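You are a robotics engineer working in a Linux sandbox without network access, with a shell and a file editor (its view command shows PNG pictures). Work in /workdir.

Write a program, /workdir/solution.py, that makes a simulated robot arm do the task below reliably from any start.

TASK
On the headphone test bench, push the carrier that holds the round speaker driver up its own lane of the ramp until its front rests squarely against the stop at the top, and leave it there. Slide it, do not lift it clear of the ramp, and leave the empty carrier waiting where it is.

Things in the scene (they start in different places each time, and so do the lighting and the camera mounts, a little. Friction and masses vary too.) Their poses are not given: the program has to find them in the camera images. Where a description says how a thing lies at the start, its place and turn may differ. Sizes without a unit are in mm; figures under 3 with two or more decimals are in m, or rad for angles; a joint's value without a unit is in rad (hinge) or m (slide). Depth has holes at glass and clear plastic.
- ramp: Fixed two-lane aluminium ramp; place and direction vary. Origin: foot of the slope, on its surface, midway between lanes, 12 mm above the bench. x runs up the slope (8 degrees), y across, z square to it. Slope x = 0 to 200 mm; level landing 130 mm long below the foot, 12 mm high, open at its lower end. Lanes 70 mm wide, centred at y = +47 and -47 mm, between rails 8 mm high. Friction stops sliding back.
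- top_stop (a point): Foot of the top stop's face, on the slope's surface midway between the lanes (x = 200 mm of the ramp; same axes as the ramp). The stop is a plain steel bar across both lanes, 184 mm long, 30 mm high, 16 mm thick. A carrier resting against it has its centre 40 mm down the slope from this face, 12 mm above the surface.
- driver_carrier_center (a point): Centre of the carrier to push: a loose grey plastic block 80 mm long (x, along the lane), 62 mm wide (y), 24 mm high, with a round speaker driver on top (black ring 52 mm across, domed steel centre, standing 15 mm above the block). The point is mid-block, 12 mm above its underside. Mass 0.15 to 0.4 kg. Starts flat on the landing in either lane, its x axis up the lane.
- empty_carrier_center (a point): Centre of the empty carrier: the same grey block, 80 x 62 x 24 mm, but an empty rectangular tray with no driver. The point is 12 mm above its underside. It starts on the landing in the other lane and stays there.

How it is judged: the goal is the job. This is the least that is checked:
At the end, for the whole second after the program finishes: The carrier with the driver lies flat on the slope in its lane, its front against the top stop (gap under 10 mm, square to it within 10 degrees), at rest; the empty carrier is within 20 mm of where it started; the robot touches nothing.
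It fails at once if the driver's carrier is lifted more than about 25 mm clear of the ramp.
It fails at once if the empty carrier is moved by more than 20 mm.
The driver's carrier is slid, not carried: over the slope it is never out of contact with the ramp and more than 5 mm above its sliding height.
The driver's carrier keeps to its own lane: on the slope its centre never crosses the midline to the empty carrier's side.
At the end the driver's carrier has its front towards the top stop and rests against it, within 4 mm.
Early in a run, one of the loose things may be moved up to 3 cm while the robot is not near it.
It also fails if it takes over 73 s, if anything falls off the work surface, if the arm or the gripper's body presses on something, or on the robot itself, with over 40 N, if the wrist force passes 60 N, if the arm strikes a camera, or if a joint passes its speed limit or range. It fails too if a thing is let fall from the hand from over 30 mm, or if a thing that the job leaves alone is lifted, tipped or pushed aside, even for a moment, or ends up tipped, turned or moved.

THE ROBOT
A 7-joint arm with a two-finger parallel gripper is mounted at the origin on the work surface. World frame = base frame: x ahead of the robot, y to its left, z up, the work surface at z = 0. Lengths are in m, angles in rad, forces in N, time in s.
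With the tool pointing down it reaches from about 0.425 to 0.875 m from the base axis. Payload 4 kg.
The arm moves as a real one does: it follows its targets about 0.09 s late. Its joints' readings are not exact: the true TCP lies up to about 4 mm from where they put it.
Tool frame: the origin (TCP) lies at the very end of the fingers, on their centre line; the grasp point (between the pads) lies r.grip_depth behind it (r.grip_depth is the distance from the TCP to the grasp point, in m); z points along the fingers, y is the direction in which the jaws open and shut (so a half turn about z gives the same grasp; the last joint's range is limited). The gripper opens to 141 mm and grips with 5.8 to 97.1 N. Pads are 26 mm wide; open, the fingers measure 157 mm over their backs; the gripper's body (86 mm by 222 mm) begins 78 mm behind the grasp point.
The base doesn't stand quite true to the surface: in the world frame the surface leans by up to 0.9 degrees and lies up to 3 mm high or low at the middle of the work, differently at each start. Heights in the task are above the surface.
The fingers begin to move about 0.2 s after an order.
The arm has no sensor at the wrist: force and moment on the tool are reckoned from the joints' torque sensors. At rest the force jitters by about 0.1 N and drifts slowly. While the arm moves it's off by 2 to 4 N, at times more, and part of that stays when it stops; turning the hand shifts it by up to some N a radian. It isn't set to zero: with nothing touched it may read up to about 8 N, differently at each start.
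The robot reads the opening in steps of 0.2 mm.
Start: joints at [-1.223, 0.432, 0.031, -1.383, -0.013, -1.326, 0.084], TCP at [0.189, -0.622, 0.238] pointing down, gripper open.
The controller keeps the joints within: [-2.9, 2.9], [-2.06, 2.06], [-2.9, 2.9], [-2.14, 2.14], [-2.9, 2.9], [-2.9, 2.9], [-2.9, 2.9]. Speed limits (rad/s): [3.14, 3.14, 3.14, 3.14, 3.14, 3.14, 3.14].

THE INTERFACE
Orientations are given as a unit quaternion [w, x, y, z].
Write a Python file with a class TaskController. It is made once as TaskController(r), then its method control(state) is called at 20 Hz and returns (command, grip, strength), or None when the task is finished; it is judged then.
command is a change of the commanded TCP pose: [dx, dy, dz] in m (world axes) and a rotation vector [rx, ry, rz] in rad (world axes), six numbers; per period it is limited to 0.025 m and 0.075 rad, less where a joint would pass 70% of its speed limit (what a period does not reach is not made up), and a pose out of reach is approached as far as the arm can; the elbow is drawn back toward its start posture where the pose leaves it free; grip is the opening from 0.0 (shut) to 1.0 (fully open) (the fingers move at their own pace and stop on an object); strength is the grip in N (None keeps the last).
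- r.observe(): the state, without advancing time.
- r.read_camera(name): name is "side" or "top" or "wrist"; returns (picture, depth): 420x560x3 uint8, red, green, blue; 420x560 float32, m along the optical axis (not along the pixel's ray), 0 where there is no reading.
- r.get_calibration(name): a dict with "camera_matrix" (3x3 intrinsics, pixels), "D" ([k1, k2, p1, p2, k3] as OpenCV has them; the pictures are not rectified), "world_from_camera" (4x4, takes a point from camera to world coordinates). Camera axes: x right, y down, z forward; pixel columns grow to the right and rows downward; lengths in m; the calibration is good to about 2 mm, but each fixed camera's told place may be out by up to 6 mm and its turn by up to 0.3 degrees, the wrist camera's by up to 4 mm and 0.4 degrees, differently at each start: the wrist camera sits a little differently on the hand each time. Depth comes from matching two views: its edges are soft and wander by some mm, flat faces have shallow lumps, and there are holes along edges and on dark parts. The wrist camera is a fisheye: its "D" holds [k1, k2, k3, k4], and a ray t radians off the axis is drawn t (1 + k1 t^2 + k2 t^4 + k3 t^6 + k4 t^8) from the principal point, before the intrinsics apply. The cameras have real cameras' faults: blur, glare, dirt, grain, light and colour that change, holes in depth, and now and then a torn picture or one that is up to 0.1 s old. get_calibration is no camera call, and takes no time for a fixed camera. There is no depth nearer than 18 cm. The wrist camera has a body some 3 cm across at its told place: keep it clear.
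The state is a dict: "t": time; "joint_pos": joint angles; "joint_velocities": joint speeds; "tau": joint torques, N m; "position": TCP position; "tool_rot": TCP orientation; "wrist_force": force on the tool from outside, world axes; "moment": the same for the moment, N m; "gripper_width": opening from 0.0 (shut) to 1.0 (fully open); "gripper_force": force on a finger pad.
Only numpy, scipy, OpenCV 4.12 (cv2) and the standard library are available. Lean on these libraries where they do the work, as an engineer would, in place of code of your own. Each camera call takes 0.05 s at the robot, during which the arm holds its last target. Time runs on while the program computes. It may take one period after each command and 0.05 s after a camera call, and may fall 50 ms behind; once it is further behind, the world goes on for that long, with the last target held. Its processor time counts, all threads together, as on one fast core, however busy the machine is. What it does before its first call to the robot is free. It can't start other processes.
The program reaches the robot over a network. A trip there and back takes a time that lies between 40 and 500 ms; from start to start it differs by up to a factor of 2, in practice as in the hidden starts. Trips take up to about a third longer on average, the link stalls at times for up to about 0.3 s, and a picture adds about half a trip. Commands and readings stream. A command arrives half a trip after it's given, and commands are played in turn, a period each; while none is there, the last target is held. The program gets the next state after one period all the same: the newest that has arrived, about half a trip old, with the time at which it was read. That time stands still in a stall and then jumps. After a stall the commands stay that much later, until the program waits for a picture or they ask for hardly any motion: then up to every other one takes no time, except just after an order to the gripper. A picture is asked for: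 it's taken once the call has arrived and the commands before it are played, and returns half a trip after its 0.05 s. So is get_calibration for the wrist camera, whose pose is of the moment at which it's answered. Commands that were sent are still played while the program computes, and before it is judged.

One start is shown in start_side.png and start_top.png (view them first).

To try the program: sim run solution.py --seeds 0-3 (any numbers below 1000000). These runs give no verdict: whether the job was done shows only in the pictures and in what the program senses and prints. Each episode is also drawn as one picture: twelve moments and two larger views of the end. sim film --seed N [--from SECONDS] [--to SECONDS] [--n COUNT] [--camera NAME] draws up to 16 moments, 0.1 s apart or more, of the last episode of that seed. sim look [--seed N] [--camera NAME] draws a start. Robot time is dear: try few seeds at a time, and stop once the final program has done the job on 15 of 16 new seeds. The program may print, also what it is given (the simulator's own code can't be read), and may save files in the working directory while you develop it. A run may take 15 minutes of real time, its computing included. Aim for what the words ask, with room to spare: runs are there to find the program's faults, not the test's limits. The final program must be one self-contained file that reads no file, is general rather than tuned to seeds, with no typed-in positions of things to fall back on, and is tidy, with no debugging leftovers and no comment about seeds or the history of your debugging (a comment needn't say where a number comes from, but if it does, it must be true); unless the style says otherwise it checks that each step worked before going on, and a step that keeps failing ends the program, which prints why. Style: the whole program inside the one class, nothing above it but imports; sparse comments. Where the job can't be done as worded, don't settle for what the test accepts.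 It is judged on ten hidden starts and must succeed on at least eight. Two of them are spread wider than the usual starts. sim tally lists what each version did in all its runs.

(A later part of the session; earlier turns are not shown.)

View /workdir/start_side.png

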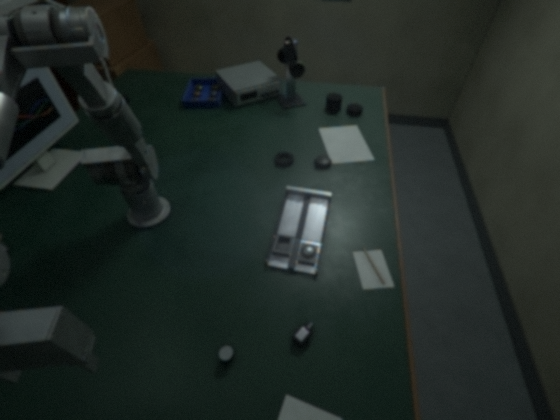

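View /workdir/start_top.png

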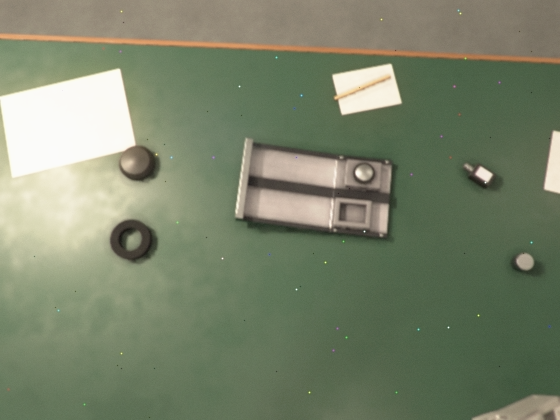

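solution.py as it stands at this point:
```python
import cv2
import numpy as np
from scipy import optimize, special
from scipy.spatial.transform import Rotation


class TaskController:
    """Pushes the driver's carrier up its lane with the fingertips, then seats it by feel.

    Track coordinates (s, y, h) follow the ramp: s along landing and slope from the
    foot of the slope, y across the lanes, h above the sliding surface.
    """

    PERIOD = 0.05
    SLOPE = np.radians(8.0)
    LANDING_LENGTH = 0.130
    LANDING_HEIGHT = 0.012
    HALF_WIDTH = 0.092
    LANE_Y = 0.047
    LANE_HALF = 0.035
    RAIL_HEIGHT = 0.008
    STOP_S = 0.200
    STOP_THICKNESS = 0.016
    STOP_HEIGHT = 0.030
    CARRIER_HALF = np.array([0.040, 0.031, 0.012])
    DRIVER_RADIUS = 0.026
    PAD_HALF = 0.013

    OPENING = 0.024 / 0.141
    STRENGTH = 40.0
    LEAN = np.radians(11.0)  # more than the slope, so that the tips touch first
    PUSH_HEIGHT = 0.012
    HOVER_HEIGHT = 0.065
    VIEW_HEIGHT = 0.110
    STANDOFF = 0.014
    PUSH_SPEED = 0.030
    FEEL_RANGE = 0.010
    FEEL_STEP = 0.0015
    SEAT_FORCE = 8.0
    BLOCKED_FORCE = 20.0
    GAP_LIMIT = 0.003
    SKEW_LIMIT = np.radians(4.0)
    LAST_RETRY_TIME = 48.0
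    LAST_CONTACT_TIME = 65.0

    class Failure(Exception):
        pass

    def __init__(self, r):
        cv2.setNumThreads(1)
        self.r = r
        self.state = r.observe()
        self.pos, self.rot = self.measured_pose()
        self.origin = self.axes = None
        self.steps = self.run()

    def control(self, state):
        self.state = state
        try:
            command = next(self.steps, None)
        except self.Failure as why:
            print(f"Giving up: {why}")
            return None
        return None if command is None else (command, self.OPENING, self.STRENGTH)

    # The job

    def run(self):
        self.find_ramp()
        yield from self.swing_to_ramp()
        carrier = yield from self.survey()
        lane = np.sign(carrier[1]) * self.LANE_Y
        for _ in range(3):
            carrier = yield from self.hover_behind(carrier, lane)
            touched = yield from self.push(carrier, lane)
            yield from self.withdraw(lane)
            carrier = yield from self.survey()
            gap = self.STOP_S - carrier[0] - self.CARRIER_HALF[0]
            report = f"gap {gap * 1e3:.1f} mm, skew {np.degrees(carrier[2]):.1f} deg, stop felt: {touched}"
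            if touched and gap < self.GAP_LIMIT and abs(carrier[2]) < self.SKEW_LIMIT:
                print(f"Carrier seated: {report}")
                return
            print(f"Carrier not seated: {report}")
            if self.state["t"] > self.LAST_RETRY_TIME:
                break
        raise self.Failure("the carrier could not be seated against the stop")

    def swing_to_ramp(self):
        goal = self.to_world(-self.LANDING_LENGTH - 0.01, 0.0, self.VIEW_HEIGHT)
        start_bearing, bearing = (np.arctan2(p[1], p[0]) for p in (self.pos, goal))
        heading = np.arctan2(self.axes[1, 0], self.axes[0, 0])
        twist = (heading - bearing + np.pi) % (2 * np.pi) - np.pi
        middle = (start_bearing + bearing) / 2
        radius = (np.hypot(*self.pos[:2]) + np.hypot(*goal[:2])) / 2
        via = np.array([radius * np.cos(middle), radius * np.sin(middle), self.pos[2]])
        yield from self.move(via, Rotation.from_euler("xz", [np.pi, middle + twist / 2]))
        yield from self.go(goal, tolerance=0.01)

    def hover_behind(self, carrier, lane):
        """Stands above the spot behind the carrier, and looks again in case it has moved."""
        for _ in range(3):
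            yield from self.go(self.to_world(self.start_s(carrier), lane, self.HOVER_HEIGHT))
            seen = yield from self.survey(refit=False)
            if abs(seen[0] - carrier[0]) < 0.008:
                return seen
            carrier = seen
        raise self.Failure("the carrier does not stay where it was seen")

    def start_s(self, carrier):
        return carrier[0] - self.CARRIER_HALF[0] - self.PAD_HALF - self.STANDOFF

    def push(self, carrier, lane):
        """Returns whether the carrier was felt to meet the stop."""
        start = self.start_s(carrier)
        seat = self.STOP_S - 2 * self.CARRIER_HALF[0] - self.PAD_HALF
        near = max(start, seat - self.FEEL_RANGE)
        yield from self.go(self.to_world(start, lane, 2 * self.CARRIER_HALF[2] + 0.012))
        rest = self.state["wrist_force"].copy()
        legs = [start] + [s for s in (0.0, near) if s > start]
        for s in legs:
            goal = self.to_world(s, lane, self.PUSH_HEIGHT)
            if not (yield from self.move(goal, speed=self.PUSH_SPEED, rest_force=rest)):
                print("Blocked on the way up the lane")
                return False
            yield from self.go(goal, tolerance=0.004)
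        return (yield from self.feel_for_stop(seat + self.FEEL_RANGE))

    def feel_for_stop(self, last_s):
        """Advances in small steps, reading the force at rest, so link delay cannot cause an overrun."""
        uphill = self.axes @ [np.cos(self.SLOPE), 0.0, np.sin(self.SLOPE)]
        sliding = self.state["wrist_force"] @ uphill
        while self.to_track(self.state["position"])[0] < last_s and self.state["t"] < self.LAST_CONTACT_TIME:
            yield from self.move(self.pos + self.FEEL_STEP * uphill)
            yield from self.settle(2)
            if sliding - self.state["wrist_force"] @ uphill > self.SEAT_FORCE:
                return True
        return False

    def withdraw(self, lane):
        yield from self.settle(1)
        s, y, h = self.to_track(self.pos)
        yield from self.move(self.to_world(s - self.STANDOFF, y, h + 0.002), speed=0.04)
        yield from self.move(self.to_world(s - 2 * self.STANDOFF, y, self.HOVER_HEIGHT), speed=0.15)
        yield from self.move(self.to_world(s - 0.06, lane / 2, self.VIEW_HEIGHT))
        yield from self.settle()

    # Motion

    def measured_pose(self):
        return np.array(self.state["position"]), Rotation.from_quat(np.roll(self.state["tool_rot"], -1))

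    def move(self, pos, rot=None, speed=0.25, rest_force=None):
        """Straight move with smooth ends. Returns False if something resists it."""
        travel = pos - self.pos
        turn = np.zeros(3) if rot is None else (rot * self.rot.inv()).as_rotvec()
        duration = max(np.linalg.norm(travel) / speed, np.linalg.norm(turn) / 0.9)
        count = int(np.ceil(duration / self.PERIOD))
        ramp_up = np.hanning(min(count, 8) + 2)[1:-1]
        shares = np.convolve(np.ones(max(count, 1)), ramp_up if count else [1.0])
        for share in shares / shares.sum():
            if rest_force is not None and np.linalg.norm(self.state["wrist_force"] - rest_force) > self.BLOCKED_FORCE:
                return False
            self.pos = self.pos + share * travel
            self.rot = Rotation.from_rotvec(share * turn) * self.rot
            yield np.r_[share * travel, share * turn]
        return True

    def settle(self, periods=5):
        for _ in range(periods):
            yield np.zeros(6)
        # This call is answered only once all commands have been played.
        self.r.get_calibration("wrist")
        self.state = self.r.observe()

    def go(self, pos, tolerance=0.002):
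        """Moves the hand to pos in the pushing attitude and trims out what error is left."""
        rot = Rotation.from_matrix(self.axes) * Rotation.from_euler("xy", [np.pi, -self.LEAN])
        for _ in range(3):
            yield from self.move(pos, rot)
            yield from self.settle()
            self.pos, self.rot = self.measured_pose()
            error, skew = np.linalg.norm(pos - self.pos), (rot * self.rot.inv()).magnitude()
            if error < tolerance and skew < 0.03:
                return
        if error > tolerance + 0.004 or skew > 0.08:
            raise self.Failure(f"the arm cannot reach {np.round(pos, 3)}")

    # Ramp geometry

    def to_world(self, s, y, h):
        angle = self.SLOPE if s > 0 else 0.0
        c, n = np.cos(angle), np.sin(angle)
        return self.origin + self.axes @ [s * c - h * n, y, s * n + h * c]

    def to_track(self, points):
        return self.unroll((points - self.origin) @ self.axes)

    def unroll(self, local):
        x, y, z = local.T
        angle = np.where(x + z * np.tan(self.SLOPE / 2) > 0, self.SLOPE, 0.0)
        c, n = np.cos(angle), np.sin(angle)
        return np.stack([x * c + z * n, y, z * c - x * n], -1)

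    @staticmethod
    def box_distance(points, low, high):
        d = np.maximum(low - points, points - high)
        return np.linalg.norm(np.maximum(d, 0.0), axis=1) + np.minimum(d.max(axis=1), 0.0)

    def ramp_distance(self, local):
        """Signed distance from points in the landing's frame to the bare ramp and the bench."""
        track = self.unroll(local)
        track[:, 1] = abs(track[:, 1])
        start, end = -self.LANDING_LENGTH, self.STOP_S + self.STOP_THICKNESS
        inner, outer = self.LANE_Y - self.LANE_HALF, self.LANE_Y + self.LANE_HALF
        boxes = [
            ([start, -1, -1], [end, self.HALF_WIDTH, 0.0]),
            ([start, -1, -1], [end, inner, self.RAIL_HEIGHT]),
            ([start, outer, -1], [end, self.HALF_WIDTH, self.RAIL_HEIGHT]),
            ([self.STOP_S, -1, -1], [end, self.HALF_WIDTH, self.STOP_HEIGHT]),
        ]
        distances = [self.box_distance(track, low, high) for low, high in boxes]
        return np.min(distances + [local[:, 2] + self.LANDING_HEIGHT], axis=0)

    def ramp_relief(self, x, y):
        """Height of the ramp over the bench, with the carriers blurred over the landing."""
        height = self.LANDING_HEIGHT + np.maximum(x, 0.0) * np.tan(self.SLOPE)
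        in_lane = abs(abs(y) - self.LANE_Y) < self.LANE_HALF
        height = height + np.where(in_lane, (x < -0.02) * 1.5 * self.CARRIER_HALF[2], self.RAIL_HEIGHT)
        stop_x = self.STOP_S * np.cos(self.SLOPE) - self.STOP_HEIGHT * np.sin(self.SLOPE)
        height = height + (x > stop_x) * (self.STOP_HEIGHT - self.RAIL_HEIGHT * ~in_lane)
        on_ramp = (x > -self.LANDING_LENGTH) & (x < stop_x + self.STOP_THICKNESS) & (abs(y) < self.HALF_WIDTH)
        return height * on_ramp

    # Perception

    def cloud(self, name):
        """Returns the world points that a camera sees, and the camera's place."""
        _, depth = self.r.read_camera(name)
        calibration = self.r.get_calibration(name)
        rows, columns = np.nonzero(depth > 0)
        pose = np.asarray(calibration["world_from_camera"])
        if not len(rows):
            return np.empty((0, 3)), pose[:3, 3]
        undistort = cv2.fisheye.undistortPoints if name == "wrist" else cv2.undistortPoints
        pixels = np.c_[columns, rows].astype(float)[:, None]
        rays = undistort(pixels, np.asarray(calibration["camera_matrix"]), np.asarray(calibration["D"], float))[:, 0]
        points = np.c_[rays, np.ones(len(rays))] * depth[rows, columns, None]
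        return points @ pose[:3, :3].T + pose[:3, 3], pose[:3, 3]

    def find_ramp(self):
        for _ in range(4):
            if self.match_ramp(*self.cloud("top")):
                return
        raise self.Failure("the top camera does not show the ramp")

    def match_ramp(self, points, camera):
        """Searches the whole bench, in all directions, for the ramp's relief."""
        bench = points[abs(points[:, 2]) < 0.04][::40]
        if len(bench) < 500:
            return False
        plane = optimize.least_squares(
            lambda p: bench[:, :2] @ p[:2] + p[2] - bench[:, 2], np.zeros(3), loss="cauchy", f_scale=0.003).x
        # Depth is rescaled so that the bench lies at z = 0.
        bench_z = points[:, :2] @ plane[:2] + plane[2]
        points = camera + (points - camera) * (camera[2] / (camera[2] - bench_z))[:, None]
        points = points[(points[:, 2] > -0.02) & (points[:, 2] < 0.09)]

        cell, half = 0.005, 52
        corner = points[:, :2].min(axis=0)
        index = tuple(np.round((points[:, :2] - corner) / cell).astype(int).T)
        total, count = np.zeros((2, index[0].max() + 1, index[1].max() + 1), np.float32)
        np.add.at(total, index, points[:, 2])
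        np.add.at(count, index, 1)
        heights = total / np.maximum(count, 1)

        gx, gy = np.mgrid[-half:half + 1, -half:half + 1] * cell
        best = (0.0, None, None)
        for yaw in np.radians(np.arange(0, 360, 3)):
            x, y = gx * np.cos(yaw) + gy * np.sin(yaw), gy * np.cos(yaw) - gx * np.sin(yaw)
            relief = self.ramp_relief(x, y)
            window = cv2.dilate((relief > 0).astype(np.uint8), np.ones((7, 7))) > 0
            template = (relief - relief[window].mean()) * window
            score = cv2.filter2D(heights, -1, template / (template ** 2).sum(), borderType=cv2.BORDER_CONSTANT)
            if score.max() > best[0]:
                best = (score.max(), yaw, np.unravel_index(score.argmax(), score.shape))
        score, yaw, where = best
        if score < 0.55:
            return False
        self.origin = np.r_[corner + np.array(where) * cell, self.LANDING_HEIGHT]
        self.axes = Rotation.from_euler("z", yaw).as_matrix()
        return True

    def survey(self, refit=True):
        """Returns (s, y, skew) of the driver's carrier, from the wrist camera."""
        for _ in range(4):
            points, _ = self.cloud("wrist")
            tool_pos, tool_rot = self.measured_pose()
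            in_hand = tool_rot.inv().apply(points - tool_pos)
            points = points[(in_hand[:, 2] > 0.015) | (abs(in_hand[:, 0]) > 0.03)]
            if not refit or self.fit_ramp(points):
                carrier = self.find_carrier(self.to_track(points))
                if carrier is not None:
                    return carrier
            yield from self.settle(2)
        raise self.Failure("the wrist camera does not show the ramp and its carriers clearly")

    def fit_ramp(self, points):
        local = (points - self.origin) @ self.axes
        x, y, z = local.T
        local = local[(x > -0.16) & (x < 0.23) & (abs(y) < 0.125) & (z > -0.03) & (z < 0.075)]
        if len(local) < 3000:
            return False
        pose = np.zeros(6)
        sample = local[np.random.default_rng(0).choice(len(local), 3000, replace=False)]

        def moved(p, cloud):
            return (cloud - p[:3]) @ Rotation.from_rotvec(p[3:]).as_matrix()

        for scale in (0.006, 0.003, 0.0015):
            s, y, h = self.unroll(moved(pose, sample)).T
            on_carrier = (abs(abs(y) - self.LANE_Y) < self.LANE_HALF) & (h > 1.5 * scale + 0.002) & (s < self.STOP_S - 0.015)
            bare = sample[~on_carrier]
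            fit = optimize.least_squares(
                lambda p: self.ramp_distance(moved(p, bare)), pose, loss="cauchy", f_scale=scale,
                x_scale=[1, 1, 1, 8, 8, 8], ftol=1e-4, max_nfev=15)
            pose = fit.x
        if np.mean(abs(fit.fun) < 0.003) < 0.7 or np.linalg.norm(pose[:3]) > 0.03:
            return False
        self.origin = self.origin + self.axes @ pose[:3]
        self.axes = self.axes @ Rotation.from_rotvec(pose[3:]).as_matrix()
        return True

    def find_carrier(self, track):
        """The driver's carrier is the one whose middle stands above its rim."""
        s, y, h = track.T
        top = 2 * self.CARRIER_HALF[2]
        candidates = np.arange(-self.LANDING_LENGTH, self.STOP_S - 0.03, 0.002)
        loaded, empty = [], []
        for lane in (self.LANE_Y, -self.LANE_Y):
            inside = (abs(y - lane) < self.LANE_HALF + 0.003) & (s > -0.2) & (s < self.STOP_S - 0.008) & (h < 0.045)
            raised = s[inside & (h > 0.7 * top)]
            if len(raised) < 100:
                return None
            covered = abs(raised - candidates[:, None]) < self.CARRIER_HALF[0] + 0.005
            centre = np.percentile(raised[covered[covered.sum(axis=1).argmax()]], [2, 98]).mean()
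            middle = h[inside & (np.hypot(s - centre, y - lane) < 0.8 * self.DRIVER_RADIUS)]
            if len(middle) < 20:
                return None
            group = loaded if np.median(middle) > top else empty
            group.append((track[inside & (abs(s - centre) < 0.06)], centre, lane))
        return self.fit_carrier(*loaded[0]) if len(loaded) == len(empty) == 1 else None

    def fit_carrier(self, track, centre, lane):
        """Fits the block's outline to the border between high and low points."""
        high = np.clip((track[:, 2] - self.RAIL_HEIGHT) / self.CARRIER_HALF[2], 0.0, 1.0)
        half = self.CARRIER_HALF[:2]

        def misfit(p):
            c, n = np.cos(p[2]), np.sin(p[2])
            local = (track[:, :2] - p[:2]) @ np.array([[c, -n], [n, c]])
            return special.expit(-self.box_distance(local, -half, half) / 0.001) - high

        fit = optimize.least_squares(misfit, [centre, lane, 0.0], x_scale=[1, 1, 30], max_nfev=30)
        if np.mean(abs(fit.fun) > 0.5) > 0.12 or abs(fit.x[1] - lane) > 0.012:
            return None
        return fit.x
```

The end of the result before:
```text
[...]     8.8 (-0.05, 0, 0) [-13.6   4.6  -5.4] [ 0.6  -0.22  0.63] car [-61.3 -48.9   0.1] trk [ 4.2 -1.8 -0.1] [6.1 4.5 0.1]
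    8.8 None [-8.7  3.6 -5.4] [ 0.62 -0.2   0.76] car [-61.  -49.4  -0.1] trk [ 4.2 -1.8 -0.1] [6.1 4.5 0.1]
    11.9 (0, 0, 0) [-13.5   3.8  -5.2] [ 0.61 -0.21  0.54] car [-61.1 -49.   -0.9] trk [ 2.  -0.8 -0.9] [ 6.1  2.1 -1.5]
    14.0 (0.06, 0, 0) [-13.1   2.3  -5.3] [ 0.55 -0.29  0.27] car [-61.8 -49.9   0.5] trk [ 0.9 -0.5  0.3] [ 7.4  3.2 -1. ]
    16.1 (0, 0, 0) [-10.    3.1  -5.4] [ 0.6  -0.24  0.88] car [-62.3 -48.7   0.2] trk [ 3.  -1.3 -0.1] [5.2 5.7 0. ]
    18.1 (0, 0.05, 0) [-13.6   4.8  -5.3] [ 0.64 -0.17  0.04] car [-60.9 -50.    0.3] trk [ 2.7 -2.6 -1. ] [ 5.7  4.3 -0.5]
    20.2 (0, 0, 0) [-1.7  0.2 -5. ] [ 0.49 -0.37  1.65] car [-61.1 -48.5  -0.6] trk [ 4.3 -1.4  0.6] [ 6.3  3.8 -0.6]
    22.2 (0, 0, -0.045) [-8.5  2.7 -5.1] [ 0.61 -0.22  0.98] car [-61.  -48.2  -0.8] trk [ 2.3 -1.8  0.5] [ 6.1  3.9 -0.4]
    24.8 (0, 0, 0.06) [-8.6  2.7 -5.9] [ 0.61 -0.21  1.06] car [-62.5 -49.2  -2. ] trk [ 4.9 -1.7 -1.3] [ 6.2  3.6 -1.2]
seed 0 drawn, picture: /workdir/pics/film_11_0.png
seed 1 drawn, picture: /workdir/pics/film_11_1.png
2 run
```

```bash
cd /workdir; python3 - <<'E'
s=open('solution.py').read()
open('t1.py','w').write(s+'''
    def control(self,state):
        self.state=state
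        self.log=getattr(self,'log',[]); self.log.append((state,self.pos.copy()))
        c=next(self.steps,None)
        if c is None:
            import pickle; pickle.dump((self.log,self.axes),open('log.pkl','wb')); return None
        return c,self.OPENING,40.
    def run(self):
        self.find_ramp()
        yield from self.swing_to_ramp()
        a=self.axes
        base=self.to_world(-.14,0,.11)
        for d,v in [((0,0,0),.25),((-.06,0,0),.25),((0,0,0),.03),((0,.05,0),.25),((0.0015,.05,0),.25),((0.003,.05,0),.25)]:
            yield from self.move(base+a@d,speed=v)
            for _ in range(50): yield np.zeros(6)
''')
E
sim run t1.py --seeds 1; cat > pl.py <<'E'
import pickle,numpy as np,cv2
log,a=pickle.load(open('log.pkl','rb')); log=[l for l in log if l[0]['t']>5.5]
t=np.array([l[0]['t'] for l in log]); P=np.array([l[0]['position'] for l in log])@a*1e3; C=np.array([l[1] for l in log])@a*1e3; F=np.array([l[0]['wrist_force'] for l in log])@a
im=np.full((1000,1900,3),255,np.uint8); X=(t-t[0])/(t[-1]-t[0])*1880+10
for g in range(int(t[0])+1,int(t[-1])+1): x=int(np.interp(g,t,X)); cv2.line(im,(x,0),(x,1000),(220,220,220))
cols=[(0,0,255),(0,160,0),(255,0,0)]
for k in range(3):
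    cv2.polylines(im,[np.c_[X,300-(P[:,k]-C[:,k]).clip(-12,12)*20].astype(np.int32)],False,cols[k])
    cv2.polylines(im,[np.c_[X,800-(F[:,k]-F[0,k])*20].astype(np.int32)],False,cols[k])
for g in range(-10,11,5): cv2.line(im,(0,300+g*20),(1900,300+g*20),(200,200,200)); cv2.line(im,(0,800+g*20),(1900,800+g*20),(200,200,200))
cv2.imwrite('a.png',im)
E
python3 pl.py
```

View /workdir/a.png

```text
seed 1: ran (25.69 s, 0.28 s of it while the program computed)
  peaks (forces smoothed over 0.04 s; joint_speed as a share of its limit): {'wrist_N': 4.97, 'joint_speed': 0.2}
seed 1 drawn, picture: /workdir/pics/film_12_1.png
1 run
```

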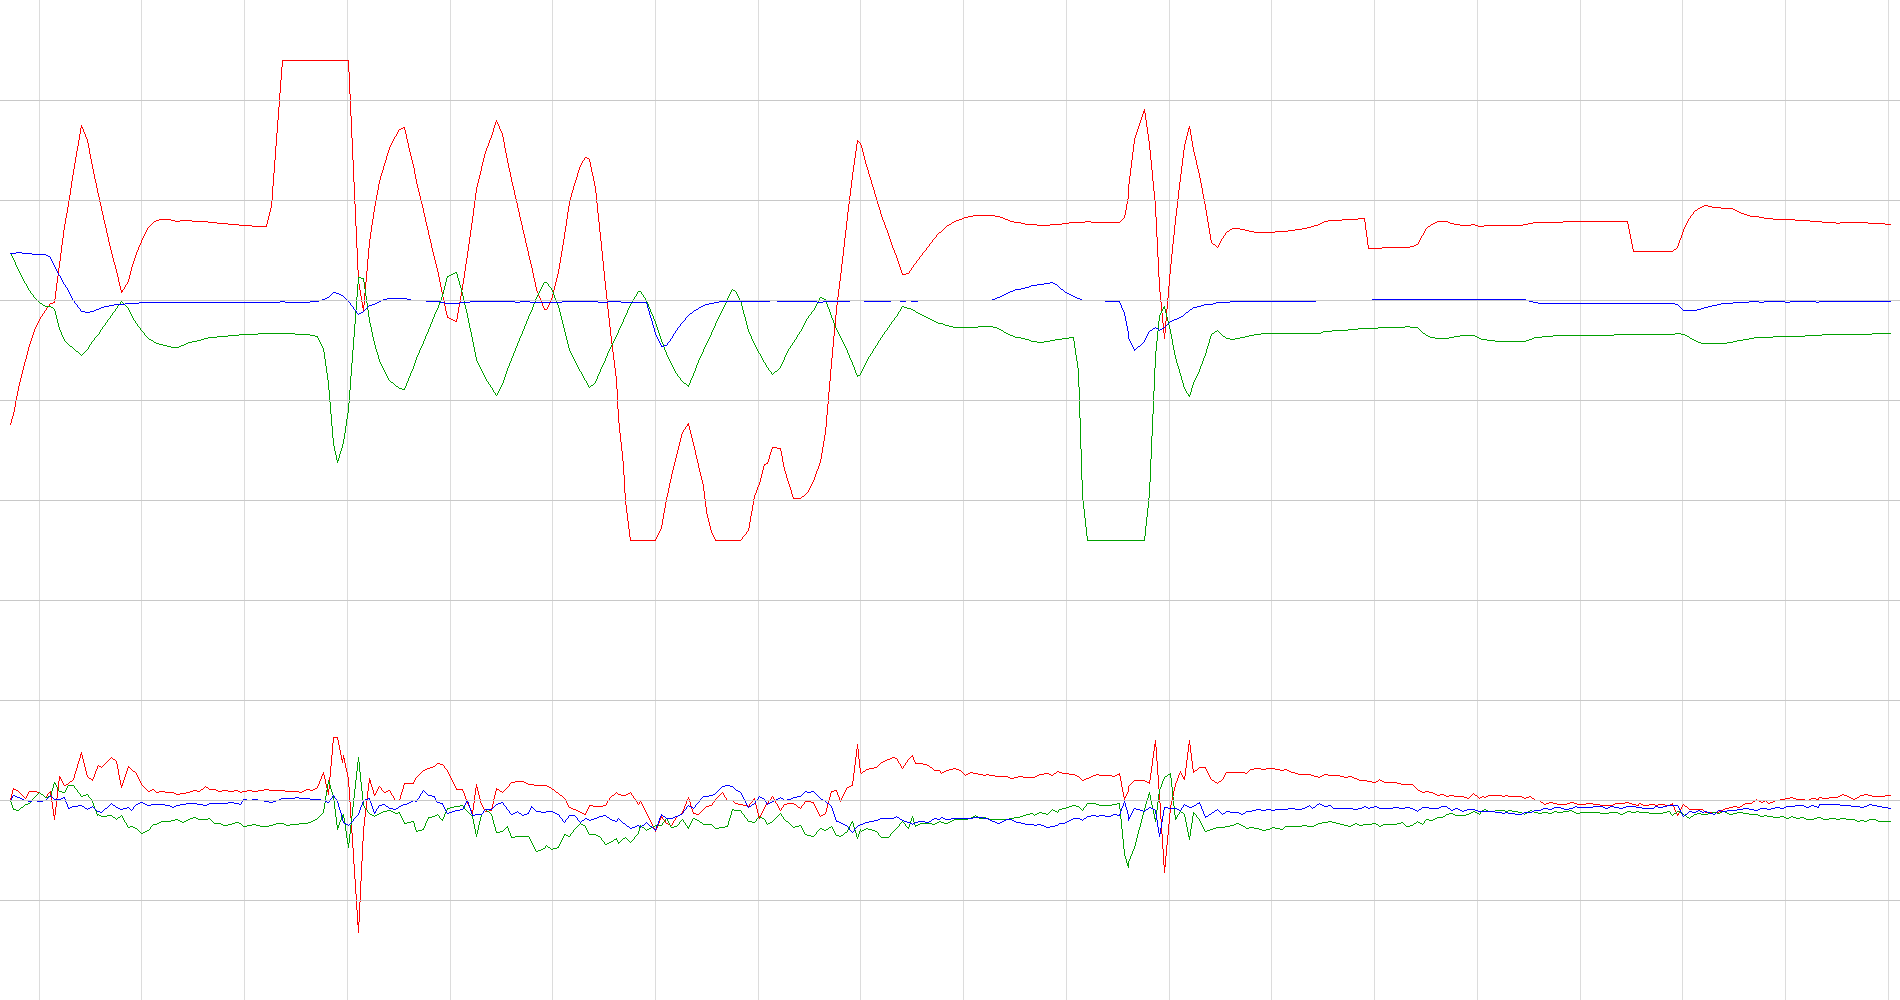

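```bash
cd /workdir; python3 - <<'E'
s=open('solution.py').read()
s=s.replace("""        self.find_ramp()
        yield from self.swing""","""        self.find_ramp()
        yield from self.settle()
        self.pos, self.rot = self.measured_pose()
        yield from self.swing""")
a=s.index("        count = int(np.ceil(duration"); b=s.index("        for share in shares")
s=s[:a]+"""        blend = int(np.clip(np.linalg.norm(travel) / 0.0005, 1, self.BLEND_PERIODS))
        shares = np.convolve(np.ones(1 + int(duration / self.PERIOD)), np.hanning(blend + 2)[1:-1])
"""+s[b:]
a=s.index("    def settle"); b=s.index("    def go(")
s=s[:a]+'''    def settle(self, window=0.4, timeout=3.0):
        """Waits for the arm to stop swaying. Returns whether it did."""
        yield np.zeros(6)
        # This call is answered only once all commands have been played.
        self.r.get_calibration("wrist")
        self.state = anchor = self.r.observe()
        for _ in range(int(timeout / self.PERIOD)):
            yield np.zeros(6)
            if np.linalg.norm(self.state["position"] - anchor["position"]) > 0.0006:
                anchor = self.state
            elif self.state["t"] - anchor["t"] >= window:
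                return True
        return False

'''+s[b:]
s=s.replace("""            yield from self.settle()
            self.pos, self.rot = self.measured_pose()
            error""","""            if (yield from self.settle()):
                self.pos, self.rot = self.measured_pose()
            error""")
s=s.replace("settle(2)\n            if sliding","settle(window=0.2, timeout=0.5)\n            if sliding").replace("        yield from self.settle(1)\n","").replace("settle(2)","settle()")
s=s.replace("    OPENING =","    BLEND_PERIODS = 24\n    OPENING =")
open('solution.py','w').write(s)
E
cat > mk.py <<'E'
s=open('solution.py').read()
open('dbg.py','w').write(s+'''
    _control=control
    def control(self,state):
        self.log=getattr(self,'log',[]); self.log.append((state,self.pos.copy()))
        c=self._control(state)
        if c is None:
            import pickle; pickle.dump((self.log,self.origin,self.axes),open('data/log_%d.pkl'%round(self.origin[0]*1e3),'wb')); print('log',round(self.origin[0]*1e3))
        return c
    _survey=survey
    def survey(self,*a,**k):
        c=yield from self._survey(*a,**k)
        print('%.1f survey'%self.state['t'],(self.origin*1e3).round(1),np.degrees(Rotation.from_matrix(self.axes).as_rotvec()).round(1),(c*[1e3,1e3,57.3]).round(1))
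        return c
''')
E
cat > pl.py <<'E'
import pickle,numpy as np,cv2,sys
from solution import TaskController as T
ims=[]
for n in sys.argv[1:]:
  log,o,a=pickle.load(open(f'data/log_{n}.pkl','rb')); log=[l for l in log if l[0]['t']>4]
  c=T.__new__(T); c.origin,c.axes=o,a
  t=np.array([l[0]['t'] for l in log]); P=c.to_track(np.array([l[0]['position'] for l in log]))*1e3; C=c.to_track(np.array([l[1] for l in log]))*1e3; F=np.array([l[0]['wrist_force'] for l in log])@a
  im=np.full((800,1900,3),255,np.uint8); X=(t-t[0])/(t[-1]-t[0])*1880+10
  for g in range(int(t[0])+1,int(t[-1])+1): x=int(np.interp(g,t,X)); cv2.line(im,(x,0),(x,800),(230,230,230)); cv2.putText(im,str(g),(x,12),0,.4,(0,0,0))
  for g in range(0,800,50): cv2.line(im,(0,g),(1900,g),(220,220,220))
  cols=[(0,0,255),(0,160,0),(255,0,0)]
  L=lambda y,col: cv2.polylines(im,[np.c_[X,y].astype(np.int32)],False,col)
  L(250-P[:,0]*1,(0,0,0)); L(150-(P[:,0]-107).clip(-15,12)*10,cols[0]); L(150-(C[:,0]-107).clip(-15,12)*10,(200,0,200)); L(300-(abs(P[:,1])-47).clip(-8,8)*10,cols[1]); L(400-(P[:,2]-12).clip(-10,10)*10,cols[2])
  for k in range(3): L(550-(F[:,k]-F[len(F)//4,k])*5,cols[k])
  ims.append(im)
cv2.imwrite('a.png',np.vstack(ims))
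E
python3 mk.py; sim run dbg.py --seeds 0-1
```

```text
seed 0: ran (51.68 s, 0.69 s of it while the program computed)
  peaks (forces smoothed over 0.04 s; joint_speed as a share of its limit): {'wrist_N': 10.95, 'joint_speed': 0.23}
  printed:
    7.9 survey [ 578.4 -112.7   11.7] [ 0.6 -0.2 71.5] [-60.1 -46.2   1.5]
    11.1 survey [ 578.4 -112.7   11.7] [ 0.6 -0.2 71.5] [-60.8 -45.2   0.2]
    Giving up: the wrist camera does not show the ramp and its carriers clearly
    log 580
seed 1: ran (51.52 s, 0.8 s of it while the program computed)
  peaks (forces smoothed over 0.04 s; joint_speed as a share of its limit): {'wrist_N': 10.34, 'joint_speed': 0.19}
  printed:
    8.4 survey [628.7  47.6   6.8] [  0.7   0.4 109.4] [-60.2 -49.4  -0.2]
    12.7 survey [628.7  47.6   6.8] [  0.7   0.4 109.4] [-66.9 -46.6  -1.6]
    Giving up: the wrist camera does not show the ramp and its carriers clearly
    log 631
seed 0 drawn, picture: /workdir/pics/film_14_0.png
seed 1 drawn, picture: /workdir/pics/film_14_1.png
2 run
```

```bash
cd /workdir; python3 pl.py 580 631
```

View /workdir/a.png

View /workdir/pics/film_14_1.png

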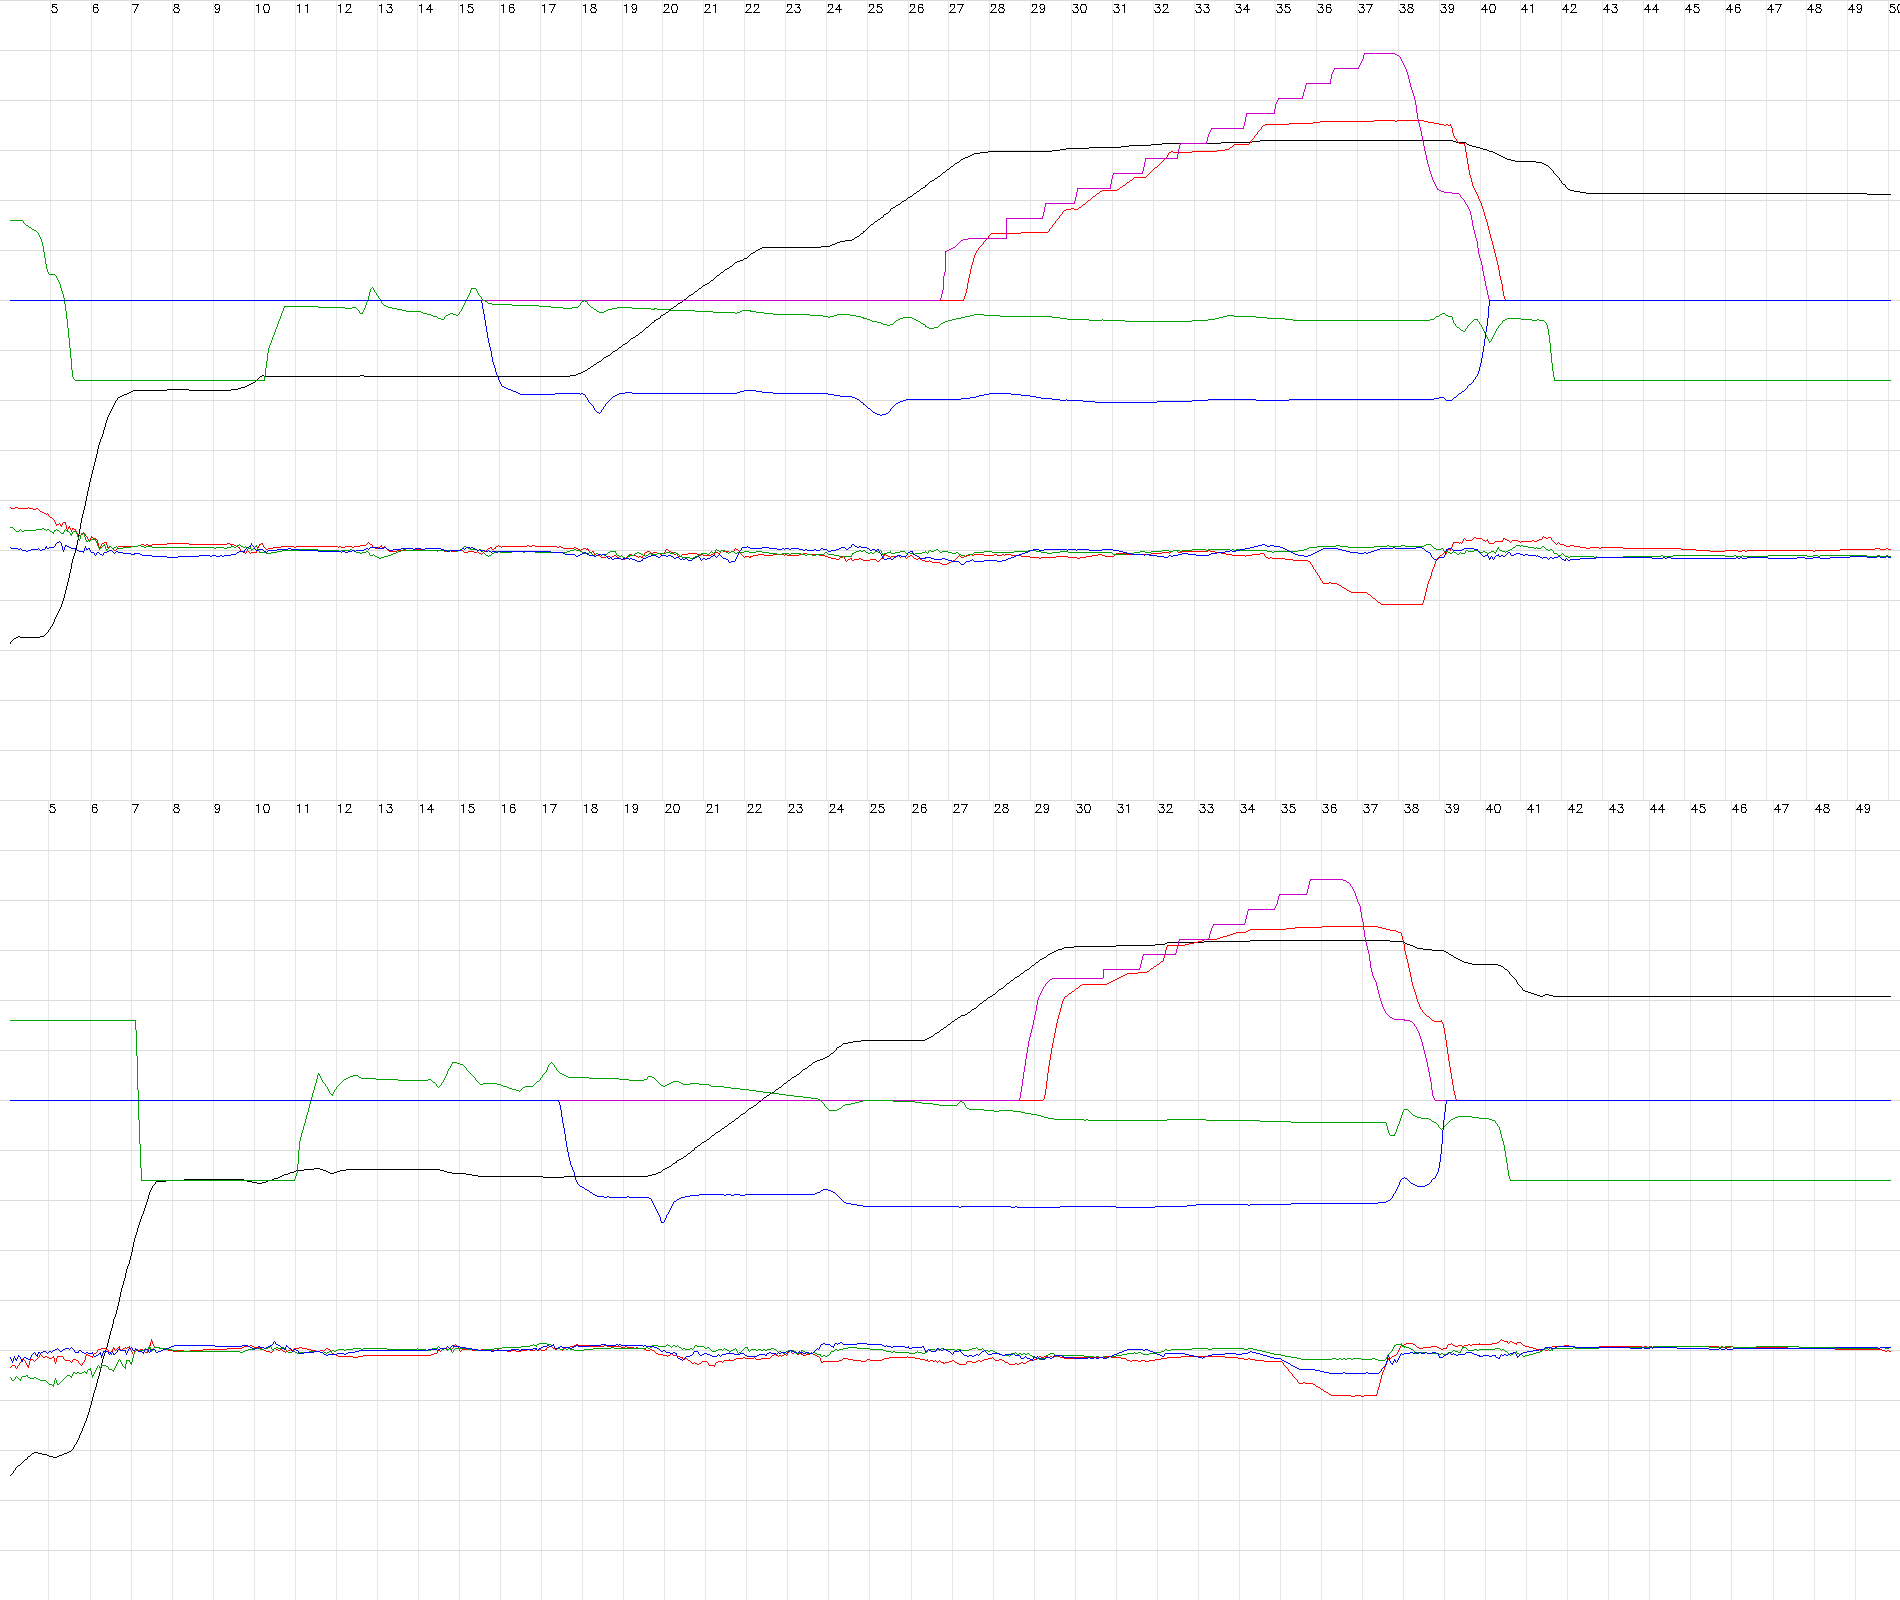

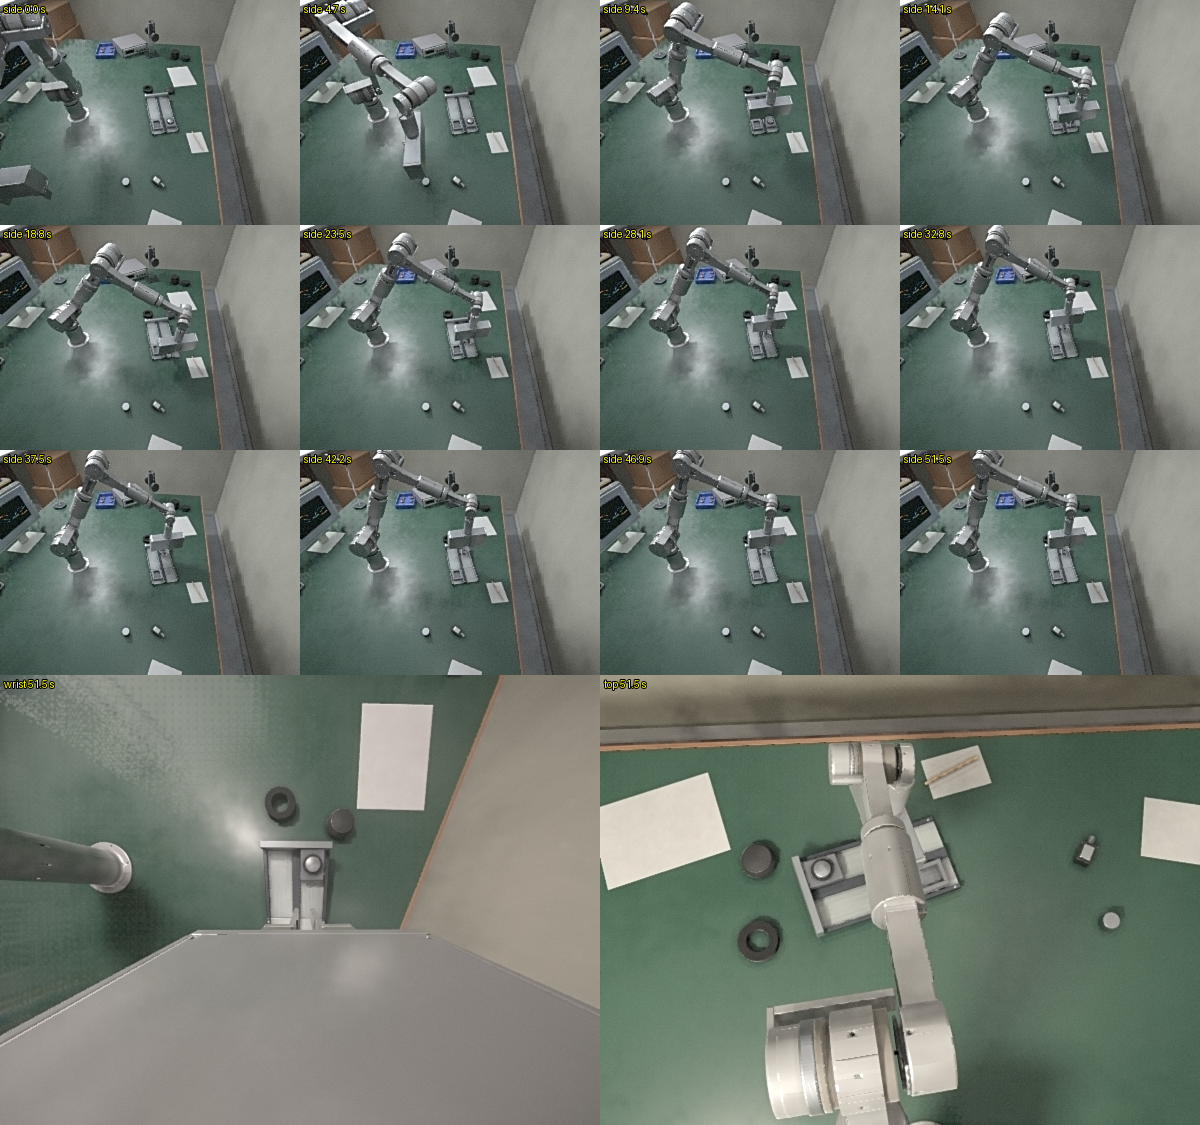

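```bash
cd /workdir; python3 - <<'E'
import pickle,numpy as np
log,o,a=pickle.load(open('data/log_631.pkl','rb'))
for s,c in log:
    if 6.8<s['t']<15: print('%.2f'%s['t'],((s['position']-o)@a*1e3).round(1),((c-o)@a*1e3).round(1),s['joint_pos'][0].round(4),s['joint_velocities'][0].round(4),s['tau'][0].round(1))
E
```

```text
6.87 [-226.5   92.2  157.8] [-154.1   25.2  126.6] -0.5816 0.2 -1.3
6.90 [-220.8   87.9  155.1] [-149.    20.3  124.6] -0.5749 0.2024 -0.9
6.95 [-212.4   81.   151.4] [-144.6   16.   122.8] -0.5647 0.2034 -1.1
7.00 [-204.4   73.6  148.1] [-140.8   12.3  121.2] -0.5545 0.2064 -0.8
7.07 [-194.2   63.9  144. ] [-137.6    9.2  119.9] -0.5407 0.2078 0.1
7.12 [-186.9   56.7  141. ] [-134.9    6.7  118.8] -0.5303 0.207 -0.5
7.14 [-183.4   53.2  139.5] [-132.9    4.7  118. ] -0.5251 0.2056 -0.4
7.19 [-176.4   46.2  136.6] [-131.3    3.2  117.3] -0.5149 0.2051 -0.5
7.26 [-167.7   37.3  133. ] [-130.2    2.1  116.9] -0.5012 0.204 -0.6
7.30 [-162.4   31.9  130.9] [-129.4    1.3  116.5] -0.4927 0.2053 -0.6
7.35 [-156.2   26.1  128.5] [-128.9    0.9  116.4] -0.4824 0.2061 -0.4
7.40 [-150.3   20.7  126.4] [-128.6    0.6  116.2] -0.4721 0.2074 -0.5
7.46 [-143.6   14.9  124.2] [-128.5    0.5  116.2] -0.4599 0.2096 -0.7
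7.51 [-138.1   10.4  122.7] [-128.5    0.4  116.2] -0.4503 0.1604 -3.5
7.56 [-134.6    7.4  121.5] [-128.5    0.4  116.2] -0.4433 0.1145 -1.9
7.62 [-131.9    4.5  120.5] [-128.5    0.4  116.2] -0.4369 0.1156 -1.0
8.08 [-130.2    0.5  118.4] [-128.5    0.4  116.2] -0.401 0.0457 -0.8
8.15 [-130.1    0.6  118.4] [-128.5    0.4  116.2] -0.3991 0.0159 -0.9
8.20 [-130.1    0.5  118.4] [-128.5    0.4  116.2] -0.3986 0.0061 -0.8
8.25 [-130.     0.5  118.4] [-128.5    0.4  116.2] -0.3984 0.0022 -0.8
8.30 [-130.     0.5  118.4] [-128.5    0.4  116.2] -0.3983 0.0003 -0.7
8.35 [-130.     0.6  118.4] [-128.5    0.4  116.2] -0.3983 -0.0003 -0.7
8.40 [-130.     0.6  118.4] [-128.5    0.4  116.2] -0.3983 -0.0004 -0.7
8.45 [-130.     0.6  118.4] [-128.5    0.4  116.2] -0.3983 0.0045 -0.6
9.64 [-129.2    0.2  118.4] [-130.     0.6  118.4] -0.3706 -0.0136 -4.6
9.67 [-129.5    0.4  118.4] [-130.     0.5  118.3] -0.371 -0.0141 -4.7
9.72 [-129.9    0.6  118.4] [-130.     0.4  118.2] -0.3717 -0.0148 -4.9
9.78 [-130.5    0.9  118.4] [-1.299e+02  1.000e-01  1.179e+02] -0.3727 -0.0159 -4.8
9.84 [-131.1    1.1  118.4] [-129.8   -0.4  117.3] -0.3736 -0.0159 -4.9
9.87 [-131.3    1.2  118.4] [-129.6   -1.3  116.4] -0.374 -0.0164 -4.9
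9.92 [-131.8    1.5  118.4] [-129.4   -2.5  115.1] -0.3748 -0.0163 -5.0
9.97 [-132.3    1.7  118.4] [-129.    -4.1  113.4] -0.3757 -0.0172 -4.8
10.02 [-132.9    2.   118.4] [-128.6   -6.2  111.1] -0.3761 0.0069 -1.0
10.11 [-133.4    2.1  118.5] [-128.1   -8.7  108.4] -0.3738 0.0465 -0.5
10.16 [-133.1    1.9  118.3] [-127.5  -11.7  105.2] -0.371 0.0658 -0.5
10.21 [-132.6    1.6  118.2] [-126.8  -15.   101.7] -0.3674 0.0756 -0.6
10.25 [-132.     1.2  117.9] [-126.1  -18.5   97.9] -0.3642 0.0796 -0.6
10.30 [-131.4    0.5  117.5] [-125.4  -22.2   93.9] -0.3601 0.0832 -0.5
10.34 [-130.9   -0.2  116.9] [-124.6  -26.    89.9] -0.3566 0.0876 -0.3
10.39 [-130.2   -1.2  115.8] [-123.8  -29.7   85.9] -0.3521 0.0916 -0.1
10.44 [-129.4   -2.3  114.4] [-123.1  -33.3   82.1] -0.3479 0.0772 -0.6
10.50 [-128.6   -3.9  112.8] [-122.4  -36.6   78.5] -0.3432 0.0853 -0.7
10.55 [-128.3   -6.2  110.7] [-121.8  -39.5   75.4] -0.3386 0.0978 -0.4
10.59 [-127.8   -8.4  108.5] [-121.3  -42.    72.6] -0.3344 0.1058 -0.4
10.65 [-126.8  -12.1  104.8] [-120.9  -44.1   70.4] -0.3279 0.1138 -0.6
10.70 [-125.8  -15.5  101.2] [-120.6  -45.8   68.6] -0.3221 0.118 -0.6
10.76 [-124.6  -19.8   96.7] [-120.3  -47.    67.3] -0.3152 0.1209 -0.4
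10.78 [-124.2  -21.7   94.7] [-120.2  -47.8   66.5] -0.3122 0.1202 -0.7
10.83 [-123.5  -25.4   90.6] [-120.   -48.3   65.9] -0.3063 0.1173 -1.1
10.91 [-122.5  -30.9   84.7] [-120.   -48.6   65.6] -0.2977 0.1102 -1.2
10.94 [-122.1  -33.2   82.1] [-120.   -48.8   65.4] -0.2941 0.1064 -1.2
10.98 [-121.5  -35.9   79.2] [-119.9  -48.8   65.4] -0.2897 0.101 -1.4
11.05 [-120.8  -39.8   75. ] [-119.9  -48.8   65.4] -0.2833 0.0923 -1.6
11.11 [-120.1  -42.7   71.9] [-119.9  -48.8   65.4] -0.2781 0.0848 -1.6
11.56 [-118.3  -49.7   65.5] [-119.9  -48.8   65.4] -0.2554 -0.0059 -1.1
11.61 [-119.2  -49.3   65.5] [-119.9  -48.8   65.4] -0.256 -0.0164 -2.1
11.63 [-119.7  -49.1   65.5] [-119.9  -48.8   65.4] -0.2565 -0.0189 -2.5
11.68 [-120.4  -48.8   65.5] [-119.9  -48.8   65.4] -0.2576 -0.0236 -2.9
11.71 [-120.8  -48.6   65.5] [-119.9  -48.8   65.4] -0.2581 -0.0237 -2.9
11.75 [-121.5  -48.3   65.5] [-119.9  -48.8   65.4] -0.2591 -0.0242 -2.9
11.82 [-122.6  -47.8   65.4] [-119.9  -48.8   65.4] -0.261 -0.0244 -1.3
11.86 [-123.1  -47.6   65.4] [-119.9  -48.8   65.4] -0.2617 -0.0166 -0.4
11.90 [-123.4  -47.4   65.4] [-119.9  -48.8   65.4] -0.2618 0.0094 0.9
11.99 [-122.1  -48.    65.4] [-119.9  -48.8   65.4] -0.2591 0.0396 -0.7
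12.05 [-121.4  -48.4   65.4] [-119.9  -48.8   65.4] -0.2567 0.0393 -0.5
12.10 [-120.9  -48.7   65.4] [-119.9  -48.8   65.4] -0.2548 0.0373 -0.3
12.15 [-120.5  -48.9   65.4] [-119.9  -48.8   65.4] -0.253 0.0361 -0.2
12.20 [-120.2  -49.    65.4] [-119.9  -48.8   65.4] -0.2512 0.0343 -0.3
12.26 [-120.   -49.2   65.4] [-119.9  -48.8   65.4] -0.2492 0.0322 -0.2
12.31 [-119.8  -49.3   65.3] [-119.9  -48.8   65.4] -0.2477 0.0305 -0.2
12.36 [-119.7  -49.4   65.3] [-119.9  -48.8   65.4] -0.2462 0.0283 -0.1
12.41 [-119.7  -49.4   65.3] [-119.9  -48.8   65.4] -0.2448 0.0266 -0.1
12.46 [-119.7  -49.5   65.3] [-119.9  -48.8   65.4] -0.2436 0.0249 -0.1
12.48 [-119.6  -49.4   65.3] [-119.9  -48.8   65.4] -0.2429 0.0248 -0.1
12.53 [-119.6  -49.3   65.3] [-119.9  -48.8   65.4] -0.2417 0.0233 -0.2
12.57 [-119.5  -49.3   65.3] [-119.9  -48.8   65.4] -0.2407 0.0223 -0.2
12.62 [-119.5  -49.2   65.3] [-119.9  -48.8   65.4] -0.2396 0.0221 -0.3
12.69 [-119.5  -49.1   65.4] [-119.9  -48.8   65.4] -0.2382 0.0209 -0.3
13.77 [-119.6  -49.    65.4] [-119.5  -49.1   65.3] -0.2288 -0.0001 -0.4
13.80 [-119.6  -49.    65.4] [-119.6  -49.1   65.3] -0.2288 0.0001 -0.4
13.87 [-119.6  -49.    65.4] [-119.6  -49.1   65.1] -0.2288 -0.0002 -0.4
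13.92 [-119.6  -49.    65.4] [-119.7  -49.1   64.8] -0.2288 0.0002 -0.4
13.97 [-119.6  -49.    65.4] [-119.8  -49.1   64.2] -0.2288 -0.0003 -0.4
14.00 [-119.6  -49.    65.4] [-120.   -49.1   63.4] -0.2288 -0.0003 -0.4
14.01 [-119.6  -49.    65.3] [-120.3  -49.1   62.3] -0.2288 0.0006 -0.4
14.06 [-119.6  -49.    65.4] [-120.6  -49.1   61. ] -0.2288 -0.0001 -0.4
14.15 [-119.6  -48.9   65.4] [-121.   -49.1   59.3] -0.2286 0.0076 -0.3
14.20 [-119.7  -49.    65.4] [-121.5  -49.1   57.4] -0.2282 0.0108 -0.3
14.27 [-119.7  -49.    65.4] [-122.   -49.1   55.4] -0.2273 0.0154 -0.4
14.31 [-119.7  -49.    65.3] [-122.5  -49.1   53.1] -0.2266 0.0157 -0.4
14.34 [-119.7  -48.9   65. ] [-123.1  -49.1   50.9] -0.2261 0.0152 -0.4
14.41 [-119.7  -48.7   64.4] [-123.7  -49.    48.6] -0.2251 0.0142 -0.7
14.46 [-119.7  -48.4   63.8] [-124.2  -49.    46.4] -0.2245 0.0115 -0.7
14.50 [-119.8  -48.2   63.1] [-124.7  -49.    44.3] -0.224 0.0103 -0.9
14.53 [-120.1  -48.4   62.5] [-125.2  -49.    42.4] -0.2237 0.0091 -1.0
14.58 [-120.6  -48.7   61.2] [-125.6  -49.    40.8] -0.2232 0.0081 -1.2
14.66 [-121.4  -49.3   59. ] [-125.9  -49.    39.4] -0.2228 0.0054 -1.4
14.72 [-122.1  -49.8   57. ] [-126.2  -49.    38.3] -0.2225 0.0038 -1.3
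14.77 [-122.6  -50.2   55.2] [-126.4  -49.    37.5] -0.2223 0.0027 -1.2
14.78 [-122.8  -50.3   54.7] [-126.5  -49.    36.9] -0.2223 0.0029 -1.2
14.83 [-123.3  -50.8   53. ] [-126.6  -49.    36.6] -0.2222 0.0019 -1.5
14.91 [-123.7  -50.8   49.6] [-126.7  -49.    36.4] -0.222 0.0021 -1.7
14.97 [-123.7  -50.6   46.7] [-126.7  -49.    36.4] -0.2219 0.0029 -1.3
```

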